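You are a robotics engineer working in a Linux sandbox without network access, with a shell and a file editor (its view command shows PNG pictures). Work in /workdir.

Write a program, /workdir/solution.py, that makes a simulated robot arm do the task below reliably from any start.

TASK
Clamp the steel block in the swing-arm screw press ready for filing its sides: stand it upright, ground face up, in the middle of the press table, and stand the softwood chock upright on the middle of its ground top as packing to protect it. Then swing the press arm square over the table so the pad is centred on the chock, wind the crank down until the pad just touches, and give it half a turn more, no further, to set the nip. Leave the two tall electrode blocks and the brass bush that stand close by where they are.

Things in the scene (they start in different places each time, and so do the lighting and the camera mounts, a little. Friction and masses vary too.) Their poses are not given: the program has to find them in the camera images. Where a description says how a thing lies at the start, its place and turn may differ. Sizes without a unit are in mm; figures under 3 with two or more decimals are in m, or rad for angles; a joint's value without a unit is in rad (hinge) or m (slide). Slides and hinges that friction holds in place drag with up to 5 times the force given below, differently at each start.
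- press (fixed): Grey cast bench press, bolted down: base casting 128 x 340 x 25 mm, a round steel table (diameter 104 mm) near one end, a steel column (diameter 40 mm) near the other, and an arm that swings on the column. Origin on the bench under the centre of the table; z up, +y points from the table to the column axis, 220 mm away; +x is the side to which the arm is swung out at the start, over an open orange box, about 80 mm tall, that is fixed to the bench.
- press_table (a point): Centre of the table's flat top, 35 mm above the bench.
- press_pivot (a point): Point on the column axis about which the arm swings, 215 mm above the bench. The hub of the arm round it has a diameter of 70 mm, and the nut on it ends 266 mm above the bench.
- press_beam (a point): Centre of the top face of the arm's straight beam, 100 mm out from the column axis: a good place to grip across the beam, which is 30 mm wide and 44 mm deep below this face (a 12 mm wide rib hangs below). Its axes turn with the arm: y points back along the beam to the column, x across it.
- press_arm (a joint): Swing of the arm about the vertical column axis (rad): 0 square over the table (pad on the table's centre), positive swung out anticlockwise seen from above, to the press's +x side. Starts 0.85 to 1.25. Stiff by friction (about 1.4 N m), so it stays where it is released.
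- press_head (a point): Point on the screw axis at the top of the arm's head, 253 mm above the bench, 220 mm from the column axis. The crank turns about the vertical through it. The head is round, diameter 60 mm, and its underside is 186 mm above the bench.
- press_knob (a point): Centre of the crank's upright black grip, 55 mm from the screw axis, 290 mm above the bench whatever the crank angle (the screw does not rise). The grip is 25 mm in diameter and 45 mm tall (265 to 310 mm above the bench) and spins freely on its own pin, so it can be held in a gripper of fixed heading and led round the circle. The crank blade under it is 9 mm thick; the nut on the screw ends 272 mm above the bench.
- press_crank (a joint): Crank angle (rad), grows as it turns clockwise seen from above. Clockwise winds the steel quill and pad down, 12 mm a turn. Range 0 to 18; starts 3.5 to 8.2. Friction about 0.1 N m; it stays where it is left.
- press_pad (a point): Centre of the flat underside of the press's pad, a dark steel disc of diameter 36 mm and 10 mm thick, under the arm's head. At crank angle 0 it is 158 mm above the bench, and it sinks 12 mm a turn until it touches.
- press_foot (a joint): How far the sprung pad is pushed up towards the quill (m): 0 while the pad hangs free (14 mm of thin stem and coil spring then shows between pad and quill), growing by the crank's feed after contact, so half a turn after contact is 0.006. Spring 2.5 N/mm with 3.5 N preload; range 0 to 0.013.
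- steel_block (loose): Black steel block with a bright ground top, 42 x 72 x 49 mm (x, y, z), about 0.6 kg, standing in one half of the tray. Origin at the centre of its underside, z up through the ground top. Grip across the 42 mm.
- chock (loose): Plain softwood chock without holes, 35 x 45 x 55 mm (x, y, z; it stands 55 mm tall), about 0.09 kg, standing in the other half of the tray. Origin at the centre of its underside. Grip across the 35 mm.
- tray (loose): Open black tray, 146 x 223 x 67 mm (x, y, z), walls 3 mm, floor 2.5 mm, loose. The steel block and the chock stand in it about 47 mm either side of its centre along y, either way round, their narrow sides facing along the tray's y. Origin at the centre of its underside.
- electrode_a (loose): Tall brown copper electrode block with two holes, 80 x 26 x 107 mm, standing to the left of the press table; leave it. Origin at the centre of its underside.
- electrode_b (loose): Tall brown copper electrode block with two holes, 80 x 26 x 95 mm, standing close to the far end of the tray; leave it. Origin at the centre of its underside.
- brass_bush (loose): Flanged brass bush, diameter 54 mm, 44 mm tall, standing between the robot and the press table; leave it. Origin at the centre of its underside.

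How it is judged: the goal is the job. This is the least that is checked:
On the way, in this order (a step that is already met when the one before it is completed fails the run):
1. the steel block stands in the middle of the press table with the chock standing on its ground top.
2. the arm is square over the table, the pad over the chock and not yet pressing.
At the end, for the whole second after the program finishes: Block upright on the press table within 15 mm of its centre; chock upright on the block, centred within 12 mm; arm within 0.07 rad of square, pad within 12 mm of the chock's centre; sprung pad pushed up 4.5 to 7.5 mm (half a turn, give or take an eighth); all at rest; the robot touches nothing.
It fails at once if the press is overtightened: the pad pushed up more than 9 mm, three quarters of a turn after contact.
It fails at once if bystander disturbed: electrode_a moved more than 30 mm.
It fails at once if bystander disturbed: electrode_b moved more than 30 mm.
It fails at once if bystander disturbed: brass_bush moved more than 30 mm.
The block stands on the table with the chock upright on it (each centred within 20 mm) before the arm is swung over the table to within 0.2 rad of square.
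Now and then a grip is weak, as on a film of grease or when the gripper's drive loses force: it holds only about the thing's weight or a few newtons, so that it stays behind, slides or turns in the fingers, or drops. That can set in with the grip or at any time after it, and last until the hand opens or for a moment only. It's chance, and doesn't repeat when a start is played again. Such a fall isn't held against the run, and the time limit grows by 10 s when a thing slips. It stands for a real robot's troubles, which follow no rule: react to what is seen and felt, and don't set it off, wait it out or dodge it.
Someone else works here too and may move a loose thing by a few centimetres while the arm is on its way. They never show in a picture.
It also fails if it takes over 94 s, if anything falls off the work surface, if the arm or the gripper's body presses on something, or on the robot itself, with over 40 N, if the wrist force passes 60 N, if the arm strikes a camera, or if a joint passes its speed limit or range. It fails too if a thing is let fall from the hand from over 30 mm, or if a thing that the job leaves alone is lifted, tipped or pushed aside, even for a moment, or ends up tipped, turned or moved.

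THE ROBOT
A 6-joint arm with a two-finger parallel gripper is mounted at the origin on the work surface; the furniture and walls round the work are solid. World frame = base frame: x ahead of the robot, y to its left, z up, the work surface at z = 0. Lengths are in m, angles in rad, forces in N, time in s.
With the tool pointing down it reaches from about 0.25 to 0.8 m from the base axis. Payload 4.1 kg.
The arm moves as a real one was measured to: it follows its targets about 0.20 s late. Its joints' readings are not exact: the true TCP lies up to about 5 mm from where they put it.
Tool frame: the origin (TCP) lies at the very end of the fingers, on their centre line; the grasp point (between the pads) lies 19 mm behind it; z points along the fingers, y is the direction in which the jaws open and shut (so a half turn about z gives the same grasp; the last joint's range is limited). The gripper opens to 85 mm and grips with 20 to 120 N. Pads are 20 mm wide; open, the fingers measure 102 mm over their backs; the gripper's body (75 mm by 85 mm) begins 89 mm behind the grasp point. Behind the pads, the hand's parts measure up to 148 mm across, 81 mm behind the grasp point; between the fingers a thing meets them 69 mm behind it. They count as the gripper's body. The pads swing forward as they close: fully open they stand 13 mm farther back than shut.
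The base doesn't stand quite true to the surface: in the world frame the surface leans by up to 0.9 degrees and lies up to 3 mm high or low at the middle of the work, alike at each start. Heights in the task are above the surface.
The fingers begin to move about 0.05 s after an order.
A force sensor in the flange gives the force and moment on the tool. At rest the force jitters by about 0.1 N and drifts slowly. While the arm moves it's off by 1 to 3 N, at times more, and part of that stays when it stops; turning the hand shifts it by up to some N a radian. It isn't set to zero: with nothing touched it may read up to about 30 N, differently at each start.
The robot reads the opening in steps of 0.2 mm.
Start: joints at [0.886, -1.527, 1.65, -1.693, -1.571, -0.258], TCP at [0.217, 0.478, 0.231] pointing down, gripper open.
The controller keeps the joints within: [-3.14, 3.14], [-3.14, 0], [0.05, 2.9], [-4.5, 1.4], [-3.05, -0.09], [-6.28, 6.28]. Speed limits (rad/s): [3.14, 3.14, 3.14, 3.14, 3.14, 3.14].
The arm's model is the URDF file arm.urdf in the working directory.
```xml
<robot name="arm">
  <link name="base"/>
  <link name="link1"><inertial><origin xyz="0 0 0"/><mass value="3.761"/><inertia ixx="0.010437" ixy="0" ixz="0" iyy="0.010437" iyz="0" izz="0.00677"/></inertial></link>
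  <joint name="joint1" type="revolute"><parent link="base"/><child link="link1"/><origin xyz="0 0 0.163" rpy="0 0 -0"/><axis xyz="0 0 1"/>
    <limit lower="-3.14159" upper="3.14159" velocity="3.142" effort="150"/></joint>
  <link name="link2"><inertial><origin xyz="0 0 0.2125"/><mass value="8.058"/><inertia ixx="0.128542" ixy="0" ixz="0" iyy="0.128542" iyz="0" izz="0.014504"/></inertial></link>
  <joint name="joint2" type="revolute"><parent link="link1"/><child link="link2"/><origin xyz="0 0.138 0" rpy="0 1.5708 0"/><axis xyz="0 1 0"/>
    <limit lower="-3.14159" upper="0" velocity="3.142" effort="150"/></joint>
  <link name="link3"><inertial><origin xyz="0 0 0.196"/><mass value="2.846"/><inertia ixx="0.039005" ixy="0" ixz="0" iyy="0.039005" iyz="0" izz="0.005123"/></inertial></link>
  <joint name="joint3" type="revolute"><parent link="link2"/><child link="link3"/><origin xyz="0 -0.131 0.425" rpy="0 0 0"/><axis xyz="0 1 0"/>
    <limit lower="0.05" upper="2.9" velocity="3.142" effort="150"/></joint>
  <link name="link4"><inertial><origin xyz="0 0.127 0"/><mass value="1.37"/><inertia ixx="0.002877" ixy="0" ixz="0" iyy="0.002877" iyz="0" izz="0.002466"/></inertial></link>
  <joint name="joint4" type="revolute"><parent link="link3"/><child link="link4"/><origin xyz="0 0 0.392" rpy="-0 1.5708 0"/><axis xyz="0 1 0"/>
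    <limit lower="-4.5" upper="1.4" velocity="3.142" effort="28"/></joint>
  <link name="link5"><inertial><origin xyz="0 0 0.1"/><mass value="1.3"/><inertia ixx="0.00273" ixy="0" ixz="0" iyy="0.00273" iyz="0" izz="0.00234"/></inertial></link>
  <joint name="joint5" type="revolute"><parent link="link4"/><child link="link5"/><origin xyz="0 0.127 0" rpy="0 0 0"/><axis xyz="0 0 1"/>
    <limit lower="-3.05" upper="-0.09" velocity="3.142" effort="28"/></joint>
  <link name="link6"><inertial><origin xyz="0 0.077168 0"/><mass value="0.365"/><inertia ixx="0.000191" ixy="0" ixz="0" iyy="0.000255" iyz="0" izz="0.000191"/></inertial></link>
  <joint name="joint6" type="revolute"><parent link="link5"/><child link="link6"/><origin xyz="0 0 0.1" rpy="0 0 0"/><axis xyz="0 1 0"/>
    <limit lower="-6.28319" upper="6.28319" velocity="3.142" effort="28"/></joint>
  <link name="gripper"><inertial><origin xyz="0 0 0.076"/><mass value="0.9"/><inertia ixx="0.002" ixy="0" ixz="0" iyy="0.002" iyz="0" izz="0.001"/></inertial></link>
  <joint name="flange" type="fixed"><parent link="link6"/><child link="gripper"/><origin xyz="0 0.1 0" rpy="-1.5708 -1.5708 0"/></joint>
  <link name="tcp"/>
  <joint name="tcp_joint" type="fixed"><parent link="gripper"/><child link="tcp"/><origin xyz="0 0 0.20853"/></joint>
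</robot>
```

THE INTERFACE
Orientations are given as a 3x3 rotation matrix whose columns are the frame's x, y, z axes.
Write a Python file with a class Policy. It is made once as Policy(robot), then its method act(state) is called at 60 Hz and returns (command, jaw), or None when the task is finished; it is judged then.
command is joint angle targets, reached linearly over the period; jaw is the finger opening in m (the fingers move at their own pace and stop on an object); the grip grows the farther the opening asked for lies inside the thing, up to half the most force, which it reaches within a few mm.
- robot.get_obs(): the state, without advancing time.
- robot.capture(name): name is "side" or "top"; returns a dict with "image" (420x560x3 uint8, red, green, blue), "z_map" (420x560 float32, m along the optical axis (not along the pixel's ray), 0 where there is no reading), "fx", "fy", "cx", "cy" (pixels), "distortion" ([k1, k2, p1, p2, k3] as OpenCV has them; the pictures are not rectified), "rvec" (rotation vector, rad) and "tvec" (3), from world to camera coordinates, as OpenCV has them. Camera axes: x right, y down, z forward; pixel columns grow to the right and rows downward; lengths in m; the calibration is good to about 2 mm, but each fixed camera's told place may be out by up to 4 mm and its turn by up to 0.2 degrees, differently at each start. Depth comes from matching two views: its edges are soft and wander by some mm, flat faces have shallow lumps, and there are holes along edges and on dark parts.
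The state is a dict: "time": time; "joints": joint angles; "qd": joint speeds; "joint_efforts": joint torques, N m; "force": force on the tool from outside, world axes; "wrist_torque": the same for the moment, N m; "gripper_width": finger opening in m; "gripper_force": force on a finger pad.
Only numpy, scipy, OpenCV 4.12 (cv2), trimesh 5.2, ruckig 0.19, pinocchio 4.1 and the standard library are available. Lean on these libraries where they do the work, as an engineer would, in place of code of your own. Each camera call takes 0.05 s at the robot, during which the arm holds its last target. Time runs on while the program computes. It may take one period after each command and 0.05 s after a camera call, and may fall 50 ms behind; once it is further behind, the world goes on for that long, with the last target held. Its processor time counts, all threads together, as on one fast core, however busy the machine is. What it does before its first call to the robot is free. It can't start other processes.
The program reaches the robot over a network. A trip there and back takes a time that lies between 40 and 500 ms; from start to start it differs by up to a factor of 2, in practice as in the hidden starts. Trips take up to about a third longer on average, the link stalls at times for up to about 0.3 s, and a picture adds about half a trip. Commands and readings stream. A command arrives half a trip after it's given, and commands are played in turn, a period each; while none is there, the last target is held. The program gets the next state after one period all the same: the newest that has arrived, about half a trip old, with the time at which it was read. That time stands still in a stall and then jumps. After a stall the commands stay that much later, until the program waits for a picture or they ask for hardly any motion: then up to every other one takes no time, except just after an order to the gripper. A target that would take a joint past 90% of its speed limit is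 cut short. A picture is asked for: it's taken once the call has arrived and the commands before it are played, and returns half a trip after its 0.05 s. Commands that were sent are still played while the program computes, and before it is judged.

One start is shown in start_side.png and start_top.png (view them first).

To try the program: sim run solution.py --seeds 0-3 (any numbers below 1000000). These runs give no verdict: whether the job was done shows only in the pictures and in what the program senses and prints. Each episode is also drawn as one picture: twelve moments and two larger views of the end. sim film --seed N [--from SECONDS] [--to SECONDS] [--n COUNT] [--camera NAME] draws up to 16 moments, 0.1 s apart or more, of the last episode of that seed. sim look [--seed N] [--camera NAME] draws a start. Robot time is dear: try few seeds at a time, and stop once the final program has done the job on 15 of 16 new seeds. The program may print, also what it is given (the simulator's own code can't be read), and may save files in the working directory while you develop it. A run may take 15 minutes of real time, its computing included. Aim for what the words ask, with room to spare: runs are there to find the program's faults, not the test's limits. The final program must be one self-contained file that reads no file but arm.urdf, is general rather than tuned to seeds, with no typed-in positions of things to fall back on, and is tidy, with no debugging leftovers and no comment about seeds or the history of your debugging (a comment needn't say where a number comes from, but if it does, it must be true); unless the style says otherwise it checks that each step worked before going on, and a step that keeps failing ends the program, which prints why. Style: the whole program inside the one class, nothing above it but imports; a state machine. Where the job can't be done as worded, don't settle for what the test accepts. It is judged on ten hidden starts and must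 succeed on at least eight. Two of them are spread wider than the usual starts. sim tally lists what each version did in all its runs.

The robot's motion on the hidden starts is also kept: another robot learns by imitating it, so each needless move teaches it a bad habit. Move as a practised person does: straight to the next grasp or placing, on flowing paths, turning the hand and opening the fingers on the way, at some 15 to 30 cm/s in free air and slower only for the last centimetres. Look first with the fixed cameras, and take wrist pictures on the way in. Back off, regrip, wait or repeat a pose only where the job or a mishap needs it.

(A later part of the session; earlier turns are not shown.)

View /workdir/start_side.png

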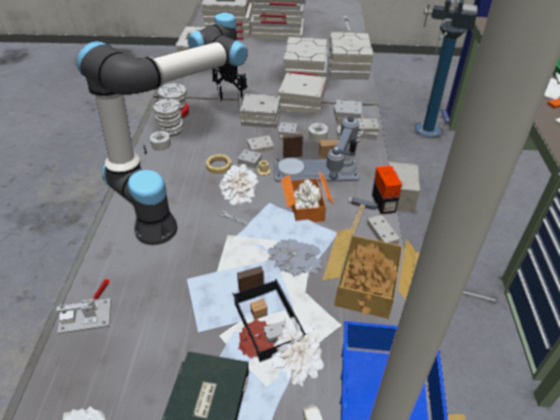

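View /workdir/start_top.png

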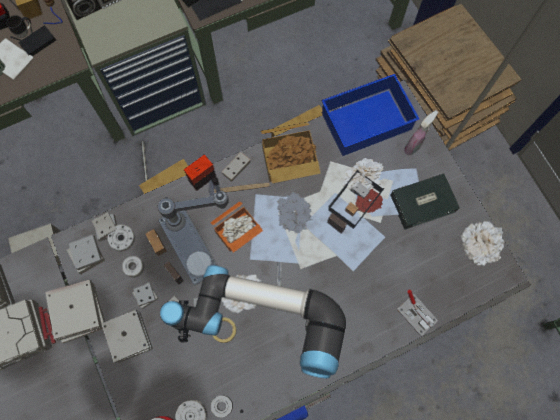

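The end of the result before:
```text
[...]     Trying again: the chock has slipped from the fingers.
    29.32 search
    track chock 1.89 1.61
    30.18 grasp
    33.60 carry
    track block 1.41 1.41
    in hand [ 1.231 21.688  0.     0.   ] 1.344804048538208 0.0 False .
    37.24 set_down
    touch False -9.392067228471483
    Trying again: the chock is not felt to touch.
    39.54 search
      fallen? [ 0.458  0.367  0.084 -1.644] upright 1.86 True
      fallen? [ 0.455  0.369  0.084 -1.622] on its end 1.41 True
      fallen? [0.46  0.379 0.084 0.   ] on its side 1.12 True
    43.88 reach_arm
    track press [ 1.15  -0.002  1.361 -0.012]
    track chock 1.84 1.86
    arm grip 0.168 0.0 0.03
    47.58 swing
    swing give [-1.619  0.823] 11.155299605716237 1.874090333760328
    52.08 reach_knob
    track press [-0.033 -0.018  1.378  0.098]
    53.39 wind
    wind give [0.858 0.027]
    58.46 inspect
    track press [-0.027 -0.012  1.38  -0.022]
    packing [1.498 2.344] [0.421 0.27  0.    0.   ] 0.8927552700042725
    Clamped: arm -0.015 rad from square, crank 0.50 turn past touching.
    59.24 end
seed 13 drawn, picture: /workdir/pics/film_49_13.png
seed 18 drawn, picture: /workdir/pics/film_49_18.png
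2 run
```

```bash
cd /workdir && wc solution.py && sed -n 1,420p solution.py
```

```bash
cd /workdir && sed -n '421,$p' solution.py | head -c 29000
```

```text
 1069  6728 59464 solution.py
import collections
import itertools

import cv2
import numpy as np
import pinocchio as pin
import ruckig
from scipy.spatial import cKDTree
from scipy.spatial.transform import Rotation


class Policy:
    """Stacks the block and the chock in the screw press, swings the arm over and sets the nip.

    A state machine: each state is a generator that yields once per control period and
    returns the name of the next state.

        survey -> (reach -> grasp -> carry -> set_down) for the block, then for the chock
               -> reach_arm -> swing -> reach_knob -> wind -> inspect -> end

    A thing that is lost on the way is looked for in `search`.

    Places are in the bench frame (z = 0 on the surface). A thing's pose is (x, y, z, yaw) of
    the centre of its underside. The hand's is (x, y, z, yaw, tilt), with yaw the direction of
    the jaws and tilt the turn about that direction.
    """

    DT = 1 / 60
    MAX_TRIES = 4

    # How the robot stands to the bench, and how it follows its targets, as measured.
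    BENCH = pin.SE3(Rotation.from_rotvec([0.0048, -0.004, 0]).as_matrix(), np.array([0, 0, 0.001]))
    SERVO_LAG = 0.10
    STIFFNESS = 10e3

    SIZE = {"block": (0.042, 0.072, 0.049), "chock": (0.035, 0.045, 0.055)}
    # The thing's own axes along x, y and z of its pose. When it lies, its top faces +y.
    RESTS = {"upright": (0, 1, 2), "on its end": (0, 2, 1), "on its side": (1, 2, 0), "upside down": (0, 1, 2)}
    TRAY_FLOOR, BASE_TOP, TABLE_TOP = 0.0025, 0.025, 0.035
    ARM, CRANK, PAD_HOME, PITCH = 0.220, 0.055, 0.158, 0.012
    CRANK_START = (3.5 + 8.2) / 2
    CRANK_TOUCH = (PAD_HOME - TABLE_TOP - SIZE["block"][2] - SIZE["chock"][2]) / PITCH * 2 * np.pi
    CRANK_NIP = CRANK_TOUCH + np.pi

    FAST, SLOW, FEEL, CREEP = 0.28, 0.07, 0.03, 0.009
    CRUISE_Z, ARM_Z, KNOB_Z, ABOVE_KNOB_Z = 0.155, 0.214, 0.282, 0.335
    FULL_OPENING, KNOB_OPENING = 0.085, 0.055
    YIELDING = 0.00018  # m/s per N with which the hand gives way to the press's joints

    # What a picture should show along an outline: an edge of some kind, or a face's shade.
    DARKER, DIFFERENT, BRIGHTER, WOODIER, LIGHT_FACE, DARK_FACE, WOOD_FACE = range(7)
    SEEN = 0.85  # the score from which an outline counts as found

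    def __init__(self, robot):
        cv2.setNumThreads(1)
        self.robot = robot
        self.model = pin.buildModelFromUrdf("arm.urdf")
        self.data = self.model.createData()
        self.tcp = self.model.getFrameId("tcp")
        self.forces = collections.deque(maxlen=3)
        self.tries = collections.Counter()
        self.pose = {}
        self.rest = {"block": "upright", "chock": "upright"}
        self.thing = "block"
        self.hidden, self.fallen = set(), set()
        self.ruled_out = None  # a way of resting that the felt width has disproved
        self.let_go_at = {}
        self.misses = [0.0]
        self.hand_error = np.zeros(2)  # where the cameras see the hand at the press, less where it was sent
        self.opening = self.FULL_OPENING
        self.unsure = False  # whether the press may not have followed the hand
        self.q = None
        self.state = "survey"
        self.running = self.survey()

    def act(self, state):
        self.obs = state
        self.forces.append(state["force"])
        if self.q is None:
            self.q = np.array(state["joints"], float)
            self.jaw = self.FULL_OPENING
            self.hand = self.hand_at(self.q)
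            self.q = self.solve(self.hand)
        while True:
            try:
                next(self.running)
                break
            except StopIteration as finished:
                self.state = finished.value
                if self.state == "end":
                    return None
                self.running = getattr(self, self.state)()
        before, self.q = self.q, self.solve(self.hand)
        return self.q + (self.q - before) * self.SERVO_LAG / self.DT, self.jaw

    def retry(self, state, why):
        """The state to go on with after a failed step, or the end if it keeps failing."""
        self.tries[why] += 1
        if self.tries[why] >= self.MAX_TRIES:
            print(f"Giving up: {why}.")
            return "end"
        print(f"Trying again: {why}.")
        return state

    # ------------------------------------------------------------------ states

    def survey(self):
        self.first_views = self.before = self.look()
        yield
        if not self.find_press(self.before):
            return self.retry("survey", "the press is not seen")
        if not self.find_tray(self.before):
            return self.retry("survey", "the tray with the chock is not seen")
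        return "reach"

    def reach(self):
        """Bring the open hand over the thing, and look whether all is still where it was."""
        plan = self.plan_grasp()
        if plan is None:
            return self.retry("search", f"there is no room to grip the {self.thing}")
        yield from self.travel(self.backed_off(plan["hand"], 0.10), plan["opening"])
        yield from self.settle()
        views = self.look()
        self.track(views, "tray")
        for name in self.SIZE:
            if not self.track(views, name) and name in ("block", self.thing):
                self.thing = name
                return self.retry("search", f"the {name} is not where it was")
        self.before = views
        if self.thing != self.next_thing():
            self.thing = self.next_thing()
            return self.retry("reach", "the block is not in the middle of the table")
        return "grasp"

    def grasp(self):
        plan = self.plan_grasp()
        if plan is None:
            return self.retry("search", f"there is no room to grip the {self.thing}")
        grasp, pose = plan["hand"], self.pose[self.thing]
        above = self.backed_off(grasp, 0.10)
        if np.linalg.norm((above - self.hand)[:2]) > 0.015 or abs(above - self.hand)[3:].max() > 0.3:
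            yield from self.glide([above], jaw=plan["opening"])
        self.jaw = self.opening = plan["opening"]
        tare, moment = self.force(), self.obs["wrist_torque"]
        slow = 0.027 if plan["room"] > 0.006 else 0.07
        if (yield from self.glide([self.backed_off(grasp, 0.07), grasp], slow=slow, slow_speed=self.FEEL, blend=0.02,
                                  until=lambda: np.linalg.norm(self.force() - tare) > 8)):
            if self.thing in self.hidden:  # it lies towards the finger that touched it
                jaws = self.unit(grasp[3])
                pose[:2] += 0.015 * jaws * np.sign((self.obs["wrist_torque"] - moment)[:2] @ [jaws[1], -jaws[0]])
            yield from self.glide([above])
            return self.retry("reach", f"a finger lands on something by the {self.thing}")
        yield from self.settle(0.003)
        if not (yield from self.grip(plan["width"], 0.008, plan["opening"])):
            if self.thing in self.fallen and abs(self.held_width - plan["width"] + 0.003) > 0.005:
                self.ruled_out = self.rest[self.thing]
            return self.retry("search", f"the fingers do not hold the {self.thing}")
        centre = pose[:3] + [0, 0, self.dimensions(self.thing)[2] / 2]
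        self.held = {"at": self.attitude(grasp).T @ (centre - grasp[:3]) * [1, 0, 1],
                     "tilt": -grasp[4], "turn": plan["turn"], "rest": plan["rest"]}
        if plan["rest"] != "upright":
            self.layby = self.find_open_bench()
        return "carry"

    def carry(self):
        seat = self.seat()
        if self.held["rest"] != "upright":
            yaw = self.nearest(seat[3] - self.held["turn"], self.natural_yaw(seat), 2 * np.pi)
        elif abs(self.held["tilt"]) > 0.75:  # lean away from the press
            yaw = self.nearest(seat[3] + np.pi * (self.held["tilt"] > 0), self.natural_yaw(seat), 2 * np.pi)
        else:
            yaw = self.nearest(seat[3], self.natural_yaw(seat))
        above = self.holding(seat[:3] + [0, 0, 0.028], yaw)
        if not (yield from self.travel(above, self.jaw, until=self.slipped)):
            yield from self.settle()
        if self.slipped():
            return self.retry("search", f"the {self.thing} has slipped from the fingers")
        return "set_down"

    def set_down(self):
        """See how the thing sits in the fingers, then lower it on to its seat until it is felt to touch."""
        views = self.look("side")
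        seat = self.seat()
        stacking = seat[2] >= self.TABLE_TOP
        if self.thing == "chock" and stacking:
            self.track(views, "block")
            if not self.in_place("block"):
                return self.retry("carry", "the block is not in the middle of the table")
        sag = self.see_in_hand(views) if stacking else 0.005
        goal = self.holding(seat[:3], self.hand[3])
        creep_from = min(goal[2] + (max(sag, 0) + 0.012 if self.has_slid else max(sag, 0.002) + 0.002), self.hand[2])
        tare = self.force()

        def touches():
            return (self.force() - tare)[2] > (8 if self.thing == "block" else 4) or self.slipped()

        path = [self.at_height(goal, (creep_from + self.hand[2]) / 2), self.at_height(goal, goal[2] - 0.010)]
        touched = yield from self.glide(path, self.SLOW, creep_from - goal[2] + 0.010, self.CREEP, 0.006, until=touches)
        print("touch", touched, (self.measured()[2] - goal[2]) * 1e3)
        self.pose[self.thing] = np.array([*seat[:3], self.hand[3] + self.held["turn"]])
        self.rest[self.thing] = self.held["rest"]
        self.hidden.discard(self.thing)
        if stacking:
            self.let_go_at[self.thing] = self.hand[:2].copy()
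        if not touched:
            return self.retry("search", f"the {self.thing} is not felt to touch")
        yield from self.release(self.opening)
        self.thing = self.next_thing()
        return "reach" if self.thing else "reach_arm"

    def search(self):
        """Find a lost thing, and draw the arm out of the cameras' way if that is needed."""
        yield from self.release(self.opening)
        clear = self.pose[self.thing][2] + 0.12
        if self.hand[2] < clear - 0.02:
            yield from self.glide([self.at_height(self.hand, clear)])
        pose = self.pose[self.thing]
        if np.linalg.norm(self.hand[:2] - pose[:2]) < 0.08 and not self.in_place(self.thing) and not self.ruled_out:
            yield from self.settle()
            if self.track(self.look(), self.thing, must_show=True) and self.plan_grasp():
                return "grasp"
        aside = self.bearing(self.hand) + (0.75 if self.hand[1] < 0.1 else -0.9)
        yaw = self.hand[3] + aside - self.bearing(self.hand)
        yield from self.travel(np.array([*(0.36 * self.unit(aside)), 0.24, yaw, 0]), self.jaw)
        yield from self.settle()
        views = self.look()
        if not self.find_fallen(views, self.thing):
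            return self.retry("search", f"the {self.thing} is not to be seen")
        self.before = views
        self.thing = self.next_thing()
        return "reach" if self.thing else "reach_arm"

    def reach_arm(self):
        radius, twist, _, opening = self.plan_arm_grip()
        above = self.at_height(self.on_arm(self.swung, radius, twist), self.ABOVE_KNOB_Z)
        up = np.array([*self.hand[:2], self.ABOVE_KNOB_Z, self.hand[3], 0])
        yield from self.glide([up, above], blend=0.07, jaw=opening)
        yield from self.settle()
        views = self.look()
        self.track_press(views)
        if self.swung > 0.6:
            self.thing = "chock"
            if not self.track(views, "chock"):
                return self.retry("search", "the chock is not on the block")
            self.thing = self.next_thing()
            if self.thing:
                return self.retry("reach", "the stack is not in the middle of the table")
        return "swing"

    def swing(self):
        """Lead the arm round the column, giving way along it and in height."""
        radius, twist, width, opening = self.plan_arm_grip()
        print("arm grip", radius, twist, width)
        if not (yield from self.descend(self.on_arm(self.swung, radius, twist))):
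            return self.retry("reach_arm", "a finger lands on the press")
        tare = self.force()
        if not (yield from self.grip(width, 0.003, opening)):
            return self.retry("reach_arm", "the fingers do not hold the arm")
        start, turn = self.swung, self.square() - self.swung
        give, drag = np.zeros(2), 0.0
        for s in self.paced(self.profile(abs(turn) * radius, 0.14, acceleration=0.2),
                            lambda: self.slipped() or np.linalg.norm(self.force() - tare) > 55):
            outward = self.unit(self.bearing(self.measured()[:2] - self.column))
            push = self.force() - tare
            give += np.array([push[:2] @ outward, push[2]]) * self.YIELDING * self.DT
            drag += (push[:2] @ [-outward[1], outward[0]] - drag) * self.DT / 0.6
            self.swung = start + np.sign(turn) * s / radius
            self.hand = self.on_arm(self.swung - drag / self.STIFFNESS / radius, radius + give[0], twist)
            self.hand[2] += give[1]
            yield
        self.unsure = self.cut_short
        yield from self.settle()
        print("swing give", give * 1e3, drag, drag * radius)
        yield from self.release(opening)
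        if self.cut_short:
            return self.retry("reach_arm", "the arm does not follow the hand")
        return "reach_knob"

    def reach_knob(self):
        yield from self.over_knob()
        self.track_press(self.look())
        self.crank_goal = self.CRANK_NIP
        if abs(self.swung - self.square()) > 0.035:
            return self.retry("reach_arm", "the arm is not square over the table")
        return "wind"

    def wind(self):
        """Lead the knob round the screw, giving way along the crank."""
        if not (yield from self.descend(np.array([*self.knob_at(self.crank), self.KNOB_Z, self.hand[3], 0]))):
            return self.retry("reach_knob", "a finger lands on the crank")
        tare = self.force()
        if not (yield from self.grip(0.025, 0.009, self.KNOB_OPENING)):
            return self.retry("inspect", "the fingers do not hold the knob")
        start, turn = self.crank, self.crank_goal - self.crank
        give = np.zeros(2)
        for s in self.paced(self.profile(abs(turn) * self.CRANK, 0.14, acceleration=0.2),
                            lambda: self.slipped() or np.linalg.norm(self.force() - tare) > 45):
            push = (self.force() - tare)[:2]
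            outward = self.unit(self.bearing(self.measured()[:2] + self.hand_error - give - self.head()))
            give += outward * (push @ outward) * self.YIELDING * self.DT
            self.crank = start + np.sign(turn) * s / self.CRANK
            self.hand[:2] = self.knob_at(self.crank) + give
            yield
        self.unsure = self.cut_short
        yield from self.settle()
        print("wind give", give * 1e3)
        yield from self.release(self.KNOB_OPENING)
        return "inspect"

    def inspect(self):
        yield from self.glide([self.at_height(self.hand, self.ABOVE_KNOB_Z + 0.015)])
        yield from self.settle()
        views = self.look()
        self.track_press(views)
        if abs(self.swung - self.square()) > 0.045:
            if self.crank < self.CRANK_TOUCH - 0.5:
                return self.retry("reach_arm", "the arm is not square over the table")
            self.crank_goal = self.CRANK_TOUCH - 1.2
            yield from self.over_knob()
            return self.retry("wind", "the arm has strayed while the crank was turned")
        if abs(self.crank - self.CRANK_NIP) > 0.35:
            self.crank_goal = self.CRANK_NIP
            yield from self.over_knob()
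            return self.retry("wind", "the crank is not half a turn past touching")
        chock, score = self.fit(self.aligned(views, self.table), self.shape("packing"), self.pose["chock"], 0.015, 0)
        print("packing", (chock[:2] - self.head()) * 1e3, (chock - self.pose["chock"]) * 1e3, score)
        if score > 0.5 and np.linalg.norm((chock - self.pose["chock"])[:2]) < 0.008:
            print(f"Clamped: arm {self.swung:+.3f} rad from square, "
                  f"crank {(self.crank - self.CRANK_TOUCH) / (2 * np.pi):.2f} turn past touching.")
        else:
            print("Giving up: the press is wound down, but the chock is not seen under the pad.")
        return "end"

    # ------------------------------------------------------------------ geometry of the job

    @staticmethod
    def unit(angle):
        return np.array([np.cos(angle), np.sin(angle)])

    @staticmethod
    def bearing(point):
        return np.arctan2(point[1], point[0])

    @staticmethod
    def nearest(angle, to, period=np.pi):
        return angle + period * np.round((to - angle) / period)

    @staticmethod
    def at_height(pose, z):
        return np.array([*pose[:2], z, *pose[3:]])

    def placed(self, points, pose):
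        c, s = self.unit(pose[3])
        return points @ np.array([[c, s, 0], [-s, c, 0], [0, 0, 1]]) + pose[:3]

    def outside(self, points, pose, size):
        """How far the points lie outside a rectangle, seen from above; negative within it."""
        local = abs(self.placed(points - pose[:3], [0, 0, 0, -pose[3]])[..., :2]) - np.array(size[:2]) / 2
        return np.linalg.norm(np.maximum(local, 0), axis=-1) + np.minimum(local.max(axis=-1), 0)

    def dimensions(self, name, rest=None):
        return np.array(self.SIZE[name])[list(self.RESTS[rest or self.rest[name]])]

    def press_base(self):
        return np.array([*(self.table + 0.1 * self.unit(self.press_yaw + np.pi / 2)), 0, self.press_yaw]), (0.128, 0.340)

    def support(self, name, place):
        """The height of what a thing at this place stands on."""
        point = np.array([*place[:2], 0])
        if name == "chock" and self.outside(point, self.pose["block"], self.dimensions("block")) < 0:
            return self.pose["block"][2] + self.dimensions("block")[2]
        if np.linalg.norm(point[:2] - self.table) < 0.052:
            return self.TABLE_TOP
        if self.outside(point, *self.press_base()) < 0:
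            return self.BASE_TOP
        return self.TRAY_FLOOR if self.outside(point, self.pose["tray"], (0.138, 0.212)) < 0 else 0.0

    def in_place(self, name):
        pose, block = self.pose[name], self.pose["block"]
        level = self.TABLE_TOP + (name == "chock") * self.SIZE["block"][2]
        off = max(np.linalg.norm(pose[:2] - self.table), np.linalg.norm(pose[:2] - block[:2]))
        return self.rest[name] == "upright" and abs(pose[2] - level) < 0.001 and off < (0.011 if name == "block" else 0.009)

    def next_thing(self):
        if not self.in_place("block"):
            return "chock" if self.pose["chock"][2] > self.TABLE_TOP + 0.01 else "block"
        return None if self.in_place("chock") else "chock"

    def seat(self):
        """Where the held thing goes. The chock waits in the tray while the block is not in place."""
        if self.held["rest"] != "upright":
            return self.layby
        if self.thing == "block":
            return np.array([*self.table, self.TABLE_TOP, self.press_yaw])
        if not self.in_place("block"):
            return self.pose["tray"] + [0, 0, self.TRAY_FLOOR, np.pi / 2]
        middle = (self.table + self.pose["block"][:2]) / 2
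        return np.array([*middle, self.TABLE_TOP + self.SIZE["block"][2], self.press_yaw])

    def holding(self, place, yaw):
        """The hand's pose that rests the held thing at the place."""
        height = self.dimensions(self.thing, self.held["rest"])[2]
        hand = np.array([*(place[:2] - self.hand_error), place[2] + height / 2, yaw, self.held["tilt"]])
        hand[:3] -= self.attitude(hand) @ self.held["at"]
        return hand

    def natural_yaw(self, place):
        """The heading the hand comes to at a place if the wrist does not turn on the way."""
        overwound = self.q[5] - np.clip(self.q[5], -1.6, 1.6)
        return self.hand[3] + self.bearing(place) - self.bearing(self.hand) + overwound

    def backed_off(self, hand, distance):
        return hand - [*(self.attitude(hand)[:, 2] * distance), 0, 0]

    def plan_grasp(self):
        """The grasp with the most room, or None if there is none.

        A fallen thing is taken with the hand tilted, so that the opposite tilt gives it a
        quarter turn towards upright. Where there is no room for that, it is taken from above
        and moved to the open bench first. "rest" is how it will be put down, and "turn" its
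```

```text
        yaw less the hand's.
        """
        name, pose, size = self.thing, self.pose[self.thing], self.dimensions(self.thing)
        rest, natural = self.rest[name], self.natural_yaw(pose)
        ways = []
        for axis in (0, 1):
            yaw = self.nearest(pose[3] + axis * np.pi / 2, natural)
            ways.append((yaw, 0.0, size[axis], rest, pose[3] - yaw, 0.004 * axis + 0.008 * (rest != "upright")))
        yaw = ways[0][0]
        for lean in (-1, 1):
            towards_top = lean * np.cos(yaw - pose[3]) > 0
            if rest == "upside down":
                ways.append((yaw, lean * np.pi / 4, size[0], "on its end", np.pi * (lean < 0), 0.0))
            elif rest != "upright" and (towards_top or name == "chock"):
                ways.append((yaw, lean * np.pi / 4, size[0], "upright", np.pi / 2 * (rest == "on its side"), 0.0))
        room_at, plans = self.room_near(name), []
        for (yaw, tilt, width, then, turn, cost), margin, across, along in itertools.product(
                ways, (0.012, 0.009, 0.006), (0, -0.003, 0.003), (0, -0.009, 0.009)):
            height = max(size[2] / 2 - 0.010 if tilt else size[2] - 0.028, 0.013)
            hand = np.array([*pose[:2], pose[2] + height, yaw, tilt])
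            hand[:2] += across * self.unit(yaw) + (along - 0.006 * np.sin(tilt)) * self.unit(yaw + np.pi / 2)
            opening = min(width + 2 * margin, self.FULL_OPENING)
            room = min(room_at(self.hand_points(hand, opening)), (opening - width) / 2 - abs(across))
            if room > (0.003 if tilt else -0.002) and self.wrist_fits(hand):
                merit = room - cost - 0.3 * abs(along) - 0.1 * abs(across)
                plans.append({"merit": merit, "hand": hand, "opening": opening, "width": width, "room": room,
                              "rest": then, "turn": turn})
                if merit > 0.0115:
                    break
        return max(plans, key=lambda plan: plan["merit"], default=None)

    def wrist_fits(self, hand):
        """Whether the wrist can come to this pose along the fingers' line, clear of the press's arm and knob."""
        line = hand[:2] - np.linspace(0, 0.41, 12)[:, None] * self.attitude(hand)[:2, 2]
        press = np.vstack([np.linspace(self.column, self.head(), 5), self.knob_at(self.crank)])
        gaps = np.linalg.norm(line[:, None] - press, axis=-1) - ([0.035] * 5 + [0.013])
        return gaps.min() > (0.12 if hand[4] else 0.058) and 0.30 < np.linalg.norm(line[-1]) < 0.85

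    def hand_points(self, hand, opening):
        """Points on the outside of the fingers, their linkage and the gripper's body."""
        half = opening / 2
        levels = [(0.010, half, 0.005), (0.010, half + 0.009, 0.005), (0.010, half + 0.009, 0.025),
                  (0.010, half + 0.011, 0.045), (0.010, half + 0.013, 0.065), (0.018, half + 0.031, 0.085),
                  (0.018, half + 0.031, 0.125), (0.038, 0.043, 0.108), (0.038, 0.043, 0.16)]
        points = np.array([[a * x, b * y, -z] for x, y, z in levels for a in (-1, 0, 1) for b in (-1, 1)])
        return points @ self.attitude(hand).T + hand[:3]

    def room_near(self, name):
        """A function that gives the least distance from some points to what stands near the thing."""
        other = "chock" if name == "block" else "block"
        size, place = self.dimensions(other), self.pose[name]
        solids = [(self.pose["electrode"], (0.080, 0.026), 0.095), (*self.press_base(), self.BASE_TOP),
                  (self.pose[other], size, self.pose[other][2] + size[2])]
        in_tray = self.outside(place[:3], self.pose["tray"], (0.138, 0.212)) < 0

        def room(points):
            gaps = [(self.outside(points, pose, extent), top) for pose, extent, top in solids]
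            wall = self.outside(points, self.pose["tray"], (0.138, 0.212))
            gaps.append(((-wall if in_tray else wall) - 0.002, 0.067))
            least = min(np.maximum(gap, points[:, 2] - top).min() for gap, top in gaps)
            return least if in_tray else min(least, self.clutter.query(points)[0].min() - 0.003)

        return room

    def square(self):
        """The arm's angle that puts the pad over the chock and the middle of the table."""
        return 0.6 * (self.pose["chock"][:2] - self.table) @ self.unit(self.press_yaw) / self.ARM

    def head(self):
        return self.column + self.ARM * self.unit(self.press_yaw + self.swung - np.pi / 2)

    def knob_at(self, crank):
        """Where the hand goes to hold the knob. At crank angle 0 the crank points along the arm's x."""
        return self.head() + self.CRANK * self.unit(self.press_yaw + self.swung - crank) - self.hand_error

    def plan_arm_grip(self):
        """Radius, twist of the jaws, width and opening for a grip far out on the arm, clear of the knob.

        The beam is held as near to the head as the knob allows; if the knob hangs over the
        beam, the head is held, with the jaws turned away from the knob.
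        """
        across, inward = self.unit(-self.crank)
        if inward < np.sin(0.6):
            return min(0.168, self.ARM - self.CRANK * inward - 0.044), 0.0, 0.030, 0.058
        return self.ARM, -np.sign(across) * max(0.0, 1.08 - np.arcsin(inward)), 0.060, self.FULL_OPENING

    def on_arm(self, angle, radius, twist):
        across = self.press_yaw + angle
        place = self.column + radius * self.unit(across - np.pi / 2) - self.hand_error
        return np.array([*place, self.ARM_Z, self.nearest(across + twist, self.hand[3]), 0])

    # ------------------------------------------------------------------ motion

    def attitude(self, hand):
        c, s = self.unit(hand[3])
        return np.array([[-s, c, 0], [c, s, 0], [0, 0, -1]]) @ pin.exp3(np.array([0, -hand[4], 0]))

    def hand_at(self, q):
        pin.framesForwardKinematics(self.model, self.data, q)
        tool = self.data.oMf[self.tcp]
        return np.array([*self.BENCH.actInv(tool.translation), self.bearing(tool.rotation[:, 1]), 0])

    def measured(self):
        return self.hand_at(np.asarray(self.obs["joints"], float))[:3]

    def force(self):
        return np.mean(self.forces, axis=0)

    def slipped(self):
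        """Whether the fingers have shut on nothing, or have been forced apart. Notes a lesser slide too."""
        self.has_slid |= abs(self.obs["gripper_force"] / self.held_force - 1) > 0.07
        return not self.jaw + 0.0003 < self.obs["gripper_width"] < self.held_width + 0.007

    def solve(self, hand):
        goal, q = pin.SE3(self.attitude(hand), self.BENCH.act(hand[:3].copy())), self.q
        for _ in range(2):
            pin.framesForwardKinematics(self.model, self.data, q)
            error = pin.log6(self.data.oMf[self.tcp].actInv(goal)).vector
            jacobian = pin.computeFrameJacobian(self.model, self.data, q, self.tcp)
            step = jacobian.T @ np.linalg.solve(jacobian @ jacobian.T + 1e-5 * np.eye(6), error)
            q = q + step * min(1, 0.02 / max(abs(step).max(), 1e-9))
        return q

    def profile(self, length, speed, slow=0.0, slow_speed=SLOW, acceleration=0.8):
        """Distances along a path, one per period, with the last `slow` metres taken slowly."""
        slow = min(slow, length)
        run_up = min(slow, length - slow) if slow < length else slow
        join = min(slow_speed, acceleration * (np.sqrt(1 / 144 + 2 * run_up / acceleration) - 1 / 12))
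        legs = [(length - slow, speed, join), (length, slow_speed, 0)] if slow else [(length, speed, 0)]
        plan, trajectory = ruckig.InputParameter(1), ruckig.Trajectory(1)
        plan.current_position = plan.current_velocity = plan.current_acceleration = [0]
        plan.max_acceleration, plan.max_jerk = [acceleration], [6 * acceleration]
        t, distances = self.DT, []
        for end, top_speed, end_speed in legs:
            if end - plan.current_position[0] < 1e-5:
                continue
            plan.target_position, plan.target_velocity, plan.max_velocity = [end], [end_speed], [top_speed]
            ruckig.Ruckig(1).calculate(plan, trajectory)
            while t < trajectory.duration:
                distances.append(trajectory.at_time(t)[0][0])
                t += self.DT
            t -= trajectory.duration
            plan.current_position, plan.current_velocity = [end], [end_speed]
        return distances + [length]

    def paced(self, distances, until=None):
        """The distances one by one. Once `until` holds, `cut_short` is set and they brake to a stop."""
        self.cut_short, s, step = False, 0.0, 0.0
        for distance in distances:
            if until and until():
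                self.cut_short = True
                yield from s + np.cumsum(np.arange(step, 0, -3.0 * self.DT ** 2)[1:])
                return
            s, step = distance, distance - s
            yield s

    def glide(self, waypoints, speed=FAST, slow=0.0, slow_speed=SLOW, blend=0.05, jaw=None, until=None):
        """Move through the waypoints with rounded corners. True if `until` cut the move short."""
        metric = np.array([1, 1, 1, 0.2, 0.35])
        corners = [self.hand.copy()]
        for point in waypoints:
            if np.linalg.norm((point - corners[-1]) * metric) > 1e-4:
                corners.append(point)
        path, u = [corners[0]], np.linspace(0, 1, 81)[:, None]
        for a, b, c in zip(corners, corners[1:], corners[2:]):
            enter, leave = (b + (p - b) * min(0.5, blend / np.linalg.norm((p - b) * metric)) for p in (a, c))
            path.extend((1 - u) ** 2 * enter + 2 * u * (1 - u) * b + u ** 2 * leave)
        path = np.array(path + [corners[-1]])
        along = np.r_[0, np.cumsum(np.linalg.norm(np.diff(path, axis=0) * metric, axis=1))]
        for s in self.paced(self.profile(along[-1], speed, slow, slow_speed), until):
            self.hand = np.array([np.interp(s, along, column) for column in path.T])
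            if jaw is not None and s > along[-1] / 2:
                self.jaw = jaw
            yield
        return self.cut_short

    def travel(self, goal, jaw, until=None):
        """Up, across (round the head of the press if it is in the way) and down to the goal."""
        start, end = (np.array([*pose[:2], max(pose[2], self.CRUISE_Z), pose[3], 0]) for pose in (self.hand, goal))
        line, head = (end - start)[:2], self.head()
        if np.linalg.norm(line) < 0.05 and until is None and self.hand[2] > 0.1 and not goal[4]:
            return (yield from self.glide([goal], jaw=jaw))
        if self.hand[2] > 0.3:
            end[2] = self.hand[2]
        elif np.linalg.norm(start[:2] - self.table) < 0.06:
            start[2] = max(start[2], self.hand[2] + 0.075)
        path = [start, end, goal]
        share = (head - start[:2]) @ line / max(line @ line, 1e-9)
        if 0.05 < share < 0.95 and self.hand[2] < 0.3:
            via = start + share * (end - start)
            inward = self.unit(self.bearing(line) + np.pi / 2)
            inward *= -np.sign(inward @ head)
            if (via[:2] - head) @ inward < 0.18:
                via[:2] = head + 0.19 * inward
                path.insert(1, via)
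        return (yield from self.glide(path, jaw=jaw, until=until))

    def over_knob(self):
        above = np.array([*self.knob_at(self.crank), self.ABOVE_KNOB_Z, self.nearest(self.press_yaw, self.hand[3]), 0])
        up = self.at_height(self.hand, max(self.hand[2], self.ABOVE_KNOB_Z + 0.007))
        yield from self.glide([up, above], blend=0.025)
        self.jaw = self.KNOB_OPENING
        yield from self.settle()

    def descend(self, goal):
        """Lower the open fingers round a part of the press. False if they land on something."""
        tare = self.force()
        blocked = yield from self.glide([self.at_height(goal, self.hand[2] - 0.015), goal], slow=0.02, blend=0.01,
                                        until=lambda: (self.force() - tare)[2] > 8)
        if not blocked:
            yield from self.settle(0.002)
        return not blocked

    def settle(self, within=0.0015):
        """Wait for the arm to catch up with its target, or to come to rest against a load."""
        for tick in range(60):
            lagging = np.linalg.norm(self.measured() - self.hand[:3]) > within
            if not lagging or (tick > 12 and abs(self.obs["qd"]).max() < 0.01):
                return
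            yield

    def grip(self, width, squeeze, opening):
        """Close on something of the given width, afresh if the grip is weak. False, and open, if it is not there."""
        for _ in range(2):
            self.jaw, widths, start = width - squeeze, collections.deque(maxlen=5), self.obs["gripper_width"]
            times = collections.deque(maxlen=5)
            for _ in range(90):
                yield
                if self.obs["time"] not in times:
                    times.append(self.obs["time"])
                    widths.append(self.obs["gripper_width"])
                if len(widths) == widths.maxlen and np.ptp(widths) < 0.0005 and widths[-1] < start - 0.002:
                    break
            self.held_width, self.held_force, self.has_slid = self.obs["gripper_width"], self.obs["gripper_force"], False
            there = self.jaw + 0.0003 < self.held_width < width + 0.003
            if there and self.held_force > 15:
                return True
            self.jaw = opening
            for _ in range(60):
                yield
                if self.obs["gripper_width"] > opening - 0.004:
                    break
            if not there:
                break
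        return False

    def release(self, jaw):
        self.jaw, held = jaw, self.obs["gripper_width"]
        for _ in range(60):
            yield
            if self.obs["gripper_width"] > min(held + 0.007, jaw - 0.002):
                return

    # ------------------------------------------------------------------ pictures and outlines

    def look(self, *names):
        return {name: self.prepare(name, self.robot.capture(name)) for name in names or ("top", "side")}

    def prepare(self, name, shot):
        """A picture as Lab colour plus likeness to wood, with its camera and the part the robot leaves free."""
        lab = cv2.GaussianBlur(cv2.cvtColor(shot["image"].astype(np.float32) / 255, cv2.COLOR_RGB2Lab), (0, 0), 0.5)
        chroma, hue = cv2.cartToPolar(lab[..., 1].copy(), lab[..., 2].copy(), angleInDegrees=True)
        colour = np.dstack([lab, chroma * np.exp(-((hue - 68) / 22) ** 2)])
        camera = pin.SE3(cv2.Rodrigues(np.array(shot["rvec"], float))[0], np.array(shot["tvec"], float)) * self.BENCH
        view = {"name": name, "colour": colour, "depth": shot["z_map"], "grey": float(np.median(lab[::4, ::4, 0])),
                "fine": cv2.resize(colour, None, fx=2, fy=2, interpolation=cv2.INTER_CUBIC),
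                "R": camera.rotation.copy(), "t": camera.translation.copy(),
                "K": np.array([[shot["fx"], 0, shot["cx"]], [0, shot["fy"], shot["cy"]], [0, 0, 1]]),
                "distortion": np.array(shot["distortion"], float)}
        free = np.ones(view["fine"].shape[:2], np.uint8)
        for ends, radius in self.robot_limbs():
            a, b = np.round(self.project(view, ends) * 2 + 0.5).astype(int).tolist()
            distance = (ends @ view["R"][2] + view["t"][2]).min()
            cv2.line(free, a, b, 0, round(4 * radius * shot["fx"] / distance) + 4)
        view["free"] = free.astype(np.float32)
        return view

    def robot_limbs(self):
        """The robot as capsules: (both ends, radius)."""
        pin.framesForwardKinematics(self.model, self.data, self.q)
        joint, tool = self.data.oMi, self.data.oMf[self.tcp]
        half = self.obs["gripper_width"] / 2
        limbs = [(joint[2], (0, 0, 0), (0, 0, 0.425), 0.075), (joint[3], (0, -0.02, 0), (0, 0.131, 0), 0.065),
                 (joint[3], (0, 0, 0), (0, 0, 0.392), 0.045), (joint[4], (0, -0.02, 0), (0, 0.127, 0), 0.048),
                 (joint[5], (0, 0, -0.03), (0, 0, 0.1), 0.048), (joint[6], (0, -0.04, 0), (0, 0.16, 0), 0.048)]
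        for side in (-1, 1):
            limbs += [(tool, (0, side * (half + 0.005), -0.01), (0, side * (half + 0.005), -0.09), 0.010),
                      (tool, (0, side * (half + 0.015), -0.10), (0, side * 0.045, -0.15), 0.018)]
        limbs.append((tool, (0, 0, -0.125), (0, 0, -0.15), 0.03))
        return [(np.array([self.BENCH.actInv(frame.act(np.array(end, float))) for end in (a, b)]), radius)
                for frame, a, b, radius in limbs]

    def aligned(self, views, place):
        """The views, shifted so that both cameras agree on things near the place."""
        site = min(self.skew, key=lambda site: np.linalg.norm(np.subtract(site, place[:2])))
        return [{**view, "t": view["t"] + view["R"][:, :2] @ self.skew[site][name]} for name, view in views.items()]

    @staticmethod
    def project(view, points):
        points = np.reshape(points, (-1, 3)) @ view["R"].T + view["t"]
        return cv2.projectPoints(points, np.zeros(3), np.zeros(3), view["K"], view["distortion"])[0][:, 0]

    @staticmethod
    def cloud(view, where=True):
        rows, columns = np.nonzero((view["depth"] > 0) & where)
        pixels = np.column_stack([columns, rows]).astype(np.float32)
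        rays = cv2.undistortPoints(pixels[:, None], view["K"], view["distortion"])[:, 0]
        return (np.column_stack([rays, np.ones(len(rays))]) * view["depth"][rows, columns, None] - view["t"]) @ view["R"]

    @staticmethod
    def box(sx, sy, heights, y=0.0):
        return np.array([[a * sx / 2, y + b * sy / 2, z] for a in (-1, 1) for b in (-1, 1) for z in heights])

    @staticmethod
    def cylinder(diameter, heights, y=0.0, sides=16):
        angles = np.arange(sides) * 2 * np.pi / sides
        return np.array([[diameter / 2 * np.cos(a), y + diameter / 2 * np.sin(a), z] for a in angles for z in heights])

    def shape(self, name, rest=None, foot=0.0):
        """Something as convex parts: (corners, what its outline should show, weight).

        The lowest `foot` metres are left out, where paper may lie round it.
        """
        if name == "tray":
            return [(np.vstack([self.box(0.142, 0.216, [0.067]), self.box(0.138, 0.212, [0.012])]), self.DARKER, 1)]
        if name == "electrode":
            return [(self.box(0.080, 0.026, [0.095]), self.DIFFERENT, 0.5),
                    (self.box(0.080, 0.026, [0.010, 0.095]), self.DARKER, 1)]
        if name == "table":
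            return [(self.cylinder(0.104, [self.TABLE_TOP], sides=24), self.BRIGHTER, 1)]
        if name == "knob":
            return [(self.cylinder(0.024, [0.254, 0.307]), self.DARKER, 1)]
        if name == "arm":
            return [(self.cylinder(0.027, [0.249, 0.261]), self.DARKER, 2),
                    (self.cylinder(0.070, [0.173, 0.243]), self.DIFFERENT, 0.5),
                    (self.box(0.027, 0.150, [0.233], -0.112), self.BRIGHTER, 1),
                    (self.cylinder(0.060, [0.186, 0.246], -self.ARM), self.DIFFERENT, 0.5),
                    (self.cylinder(0.032, [0.256], -self.ARM), self.DARKER, 1)]
        if name == "packing":  # the chock, with its top hidden by the press
            return [(self.box(*self.SIZE["chock"][:2], [0, self.SIZE["chock"][2]]), self.WOODIER, 1)]
        rest = rest or self.rest[name]
        sx, sy, sz = self.dimensions(name, rest)
        top, body, face = self.box(sx, sy, [sz]), self.box(sx, sy, [foot, sz]), self.box(sx - 0.012, sy - 0.012, [sz])
        if name == "chock":
            return [(top, self.DIFFERENT, 0.5), (top, self.WOODIER, 0.5), (body, self.WOODIER, 1),
                    (body, self.DIFFERENT, 0.3), (face, self.WOOD_FACE, 1)]
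        parts = [(top, self.DIFFERENT, 0.5), (body, self.DIFFERENT, 0.5), (body, self.DARKER, 0.3)]
        if rest == "upright":
            holes = [(self.cylinder(0.008, [sz], y, 8), self.DARKER, 3) for y in (-0.018, 0.018)]
            return parts + holes + [(self.box(sx, sy, [0.036, sz]), self.DIFFERENT, 0.3), (face, self.LIGHT_FACE, 2)]
        if rest == "upside down":
            return parts + [(self.box(sx, sy, [0.010, sz]), self.DARKER, 0.5), (face, self.DARK_FACE, 1)]
        return parts + [(self.box(sx, 0.010, [sz], 0.0195), self.BRIGHTER, 1),
                        (self.box(sx, 0.039, [0.006, sz], -0.005), self.DARKER, 0.5),
                        (self.box(sx - 0.012, 0.018, [sz], -0.007), self.DARK_FACE, 1),
                        (self.box(sx - 0.012, 0.002, [sz], 0.0195), self.LIGHT_FACE, 2)]

    def outline(self, view, parts, pose):
        """Samples round each part's outline in the picture: (u, v, outward normal, kind, weight)."""
        pixels = self.project(view, self.placed(np.vstack([part[0] for part in parts]), pose))
        sides, first = [], 0
        for corners, kind, weight in parts:
            hull = cv2.convexHull(pixels[first:first + len(corners)].astype(np.float32))[:, 0]
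            sides.append(np.column_stack([hull, np.roll(hull, -1, 0) - hull, np.tile([kind, weight], (len(hull), 1))]))
            first += len(corners)
        sides = np.vstack(sides)
        length = np.hypot(sides[:, 2], sides[:, 3]) + 1e-9
        count = np.ceil(length / 1.5).astype(int)
        share = (np.arange(count.sum()) - np.repeat(np.cumsum(count) - count, count) + 0.5) / np.repeat(count, count)
        u, v, du, dv, kind, weight, length, count = np.repeat(np.column_stack([sides, length, count]), count, 0).T
        return np.column_stack([u + du * share, v + dv * share, dv / length, -du / length, kind, weight * length / count])

    def match(self, views, parts, pose, moves=np.zeros((1, 3))):
        """How well the pictures bear out the parts at the pose, for each small move of them."""
        total, visible = 0, 0
        middle = self.placed(parts[0][0].mean(0), pose)
        for view in views:
            outline = self.outline(view, parts, pose).astype(np.float32)
            pixels = self.project(view, np.vstack([middle, middle + moves])).astype(np.float32)
            places = (outline[None, :, :2] + (pixels[1:] - pixels[0])[:, None]) * 2 + 0.5
            inner, outer = (cv2.remap(view["fine"], places + side * outline[:, 2:4], None, cv2.INTER_LINEAR,
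                                      borderMode=cv2.BORDER_REPLICATE) for side in (-1.6, 1.6))
            step, kind = inner - outer, outline[:, 4]
            evidence = {self.DARKER: lambda i: -step[:, i, 0],
                        self.BRIGHTER: lambda i: step[:, i, 0],
                        self.WOODIER: lambda i: step[:, i, 3],
                        self.DIFFERENT: lambda i: np.sqrt(sum(step[:, i, c] ** 2 for c in range(3))),
                        self.LIGHT_FACE: lambda i: np.minimum(inner[:, i, 0] - view["grey"], 18 - inner[:, i, 3]).clip(max=0),
                        self.DARK_FACE: lambda i: np.minimum(view["grey"] - inner[:, i, 0], 0),
                        self.WOOD_FACE: lambda i: np.minimum(inner[:, i, 3] - 18, 0)}
            contrast = np.empty(places.shape[:2], np.float32)
            for shown in np.unique(kind):
                contrast[:, kind == shown] = evidence[shown](kind == shown)
            free = cv2.remap(view["free"], places, None, cv2.INTER_LINEAR)
            weight = outline[:, 5] / outline[kind < self.LIGHT_FACE, 5].sum()
            total = total + (np.arcsinh(contrast / 5) * free) @ weight
            visible = visible + free @ (weight * (kind < self.LIGHT_FACE))
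        return total / np.maximum(visible, 0.7)

    def fit(self, views, parts, pose, reach, turn, turn_step=0.1, unlike=()):
        """The best pose within reach (m; one figure, or along x and y of the pose) and turn (rad), and its score.

        What also shows in the earlier views `unlike` counts for less.
        """
        pose = np.array(pose, float)
        for step, angle_step in ((0.003, turn_step), (0.001, turn_step / 3), (0.0003, turn_step / 9)):
            nx, ny = np.round(np.broadcast_to(reach, 2) / step).astype(int)
            moves = self.placed(np.mgrid[-nx:nx + 1, -ny:ny + 1, :1].reshape(3, -1).T * step, [0, 0, 0, pose[3]])
            turns = np.arange(-round(turn / angle_step), round(turn / angle_step) + 1) * angle_step
            scores = np.array([self.match(views, parts, pose + [0, 0, 0, a], moves) for a in turns])
            if unlike:
                scores -= [np.maximum(self.match(unlike, parts, pose + [0, 0, 0, a], moves), 0) / 2 for a in turns]
            i, j = np.unravel_index(scores.argmax(), scores.shape)
            pose += [*moves[j], turns[i]]
            reach, turn, unlike = step * 0.8, min(turn, angle_step * 0.6), ()
        return pose, float(scores.max())

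    # ------------------------------------------------------------------ finding things

    @staticmethod
    def bench_grid():
        """The bench in front of the robot, in 5 mm cells."""
        return np.meshgrid(np.arange(0.1, 0.95, 0.005), np.arange(-0.75, 0.75, 0.005))

    def on_bench_grid(self, view, picture, height):
        x, y = self.bench_grid()
        pixels = self.project(view, np.stack([x, y, np.full_like(x, height)], axis=-1))
        return cv2.remap(picture, pixels.reshape(*x.shape, 2).astype(np.float32), None, cv2.INTER_LINEAR)

    def best_stencil(self, evidence, stencil):
        """The pose on the bench grid at which the stencil, a function of x and y, fits best."""
        grid_x, grid_y = self.bench_grid()
        x, y = np.meshgrid(*[np.arange(-36, 37) * 0.005] * 2)
        found = []
        for yaw in np.arange(0, np.pi, 0.07):
            c, s = self.unit(yaw)
            kernel = stencil(x * c + y * s, y * c - x * s).astype(np.float32)
            _, peak, _, (i, j) = cv2.minMaxLoc(cv2.filter2D(evidence, -1, kernel, borderType=cv2.BORDER_CONSTANT))
            found.append((peak / kernel[kernel > 0].sum(), grid_x[j, i], grid_y[j, i], 0, yaw))
        return np.array(max(found)[1:])

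    def find_press(self, views):
        """Find the press's arm roughly by its height, then the arm, the table and the knob by their outlines."""
        grid_x, grid_y = self.bench_grid()
        raised = np.zeros(grid_x.shape, np.float32)
        for view in views.values():
            points = self.cloud(view)
            x, y, _ = points[abs(points[:, 2] - 0.24) < 0.05].T
            span = [(grid.min() - 0.0025, grid.max() + 0.0025) for grid in (grid_y, grid_x)]
            raised += np.histogram2d(y, x, grid_x.shape, span)[0] > 0

        def dumbbell(x, y):
            y = abs(y) - self.ARM / 2
            distance = np.minimum(np.hypot(x, y) - 0.03, np.maximum(abs(x) - 0.015, y))
            return np.select([distance < 0, distance < 0.03], [1, -0.5])

        middle, arm, table = self.best_stencil(raised, dumbbell), self.shape("arm"), self.shape("table")
        options = []
        for yaw in (middle[3], middle[3] + np.pi):
            column = [*(middle[:2] + self.ARM / 2 * self.unit(yaw + np.pi / 2)), 0, yaw]
            column, arm_score = self.fit([views["top"]], arm, column, 0.03, 0.16, 0.04)
            square = column[3] - np.arange(0.5, 1.6, 0.01)
            ring = column[:3] + self.ARM * np.column_stack([*self.unit(square - np.pi / 2), 0 * square])
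            scores = self.match(views.values(), table, np.r_[ring[55], 0], ring - ring[55])
            options.append((arm_score + scores.max(), column, np.r_[ring[scores.argmax()], 0]))
        _, column, centre = max(options, key=lambda option: option[0])

        centres, columns, scores = {}, {}, []
        for name, view in views.items():
            centres[name], table_score = self.fit([view], table, centre, 0.024, 0)
            columns[name], arm_score = self.fit([view], arm, column, 0.024, 0.02, 0.02)
            scores += [table_score, arm_score]
        centre, column = (np.mean(list(poses.values()), axis=0) for poses in (centres, columns))
        self.table, self.column = centre[:2], column[:2]
        self.skew = {tuple(self.table): {name: (centres[name] - centre + columns[name] - column)[:2] / 2 for name in views}}
        self.press_yaw = self.bearing(self.column - self.table) - np.pi / 2
        self.swung = self.nearest(column[3] - self.press_yaw, 0, 2 * np.pi)
        self.crank = self.find_crank(self.aligned(views, self.table), self.CRANK_START)
        print("press", self.table, np.array([self.press_yaw, self.swung, self.crank]), np.round(scores, 2), np.linalg.norm(self.column - self.table))

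        # The orange box, the brass bush and the electrode by the press, for grasps outside the tray.
        colour = views["side"]["colour"]
        points = self.cloud(views["side"], (np.hypot(colour[..., 1], colour[..., 2]) > 25) | (colour[..., 0] < 25))
        self.clutter = cKDTree(points[(points[:, 2] > 0.015) & (np.linalg.norm(points[:, :2] - self.table, axis=1) < 0.3)])
        return min(scores) > 0.5 and abs(np.linalg.norm(self.column - self.table) - self.ARM) < 0.006

    def find_crank(self, views, expected):
        """The crank angle, wit
```

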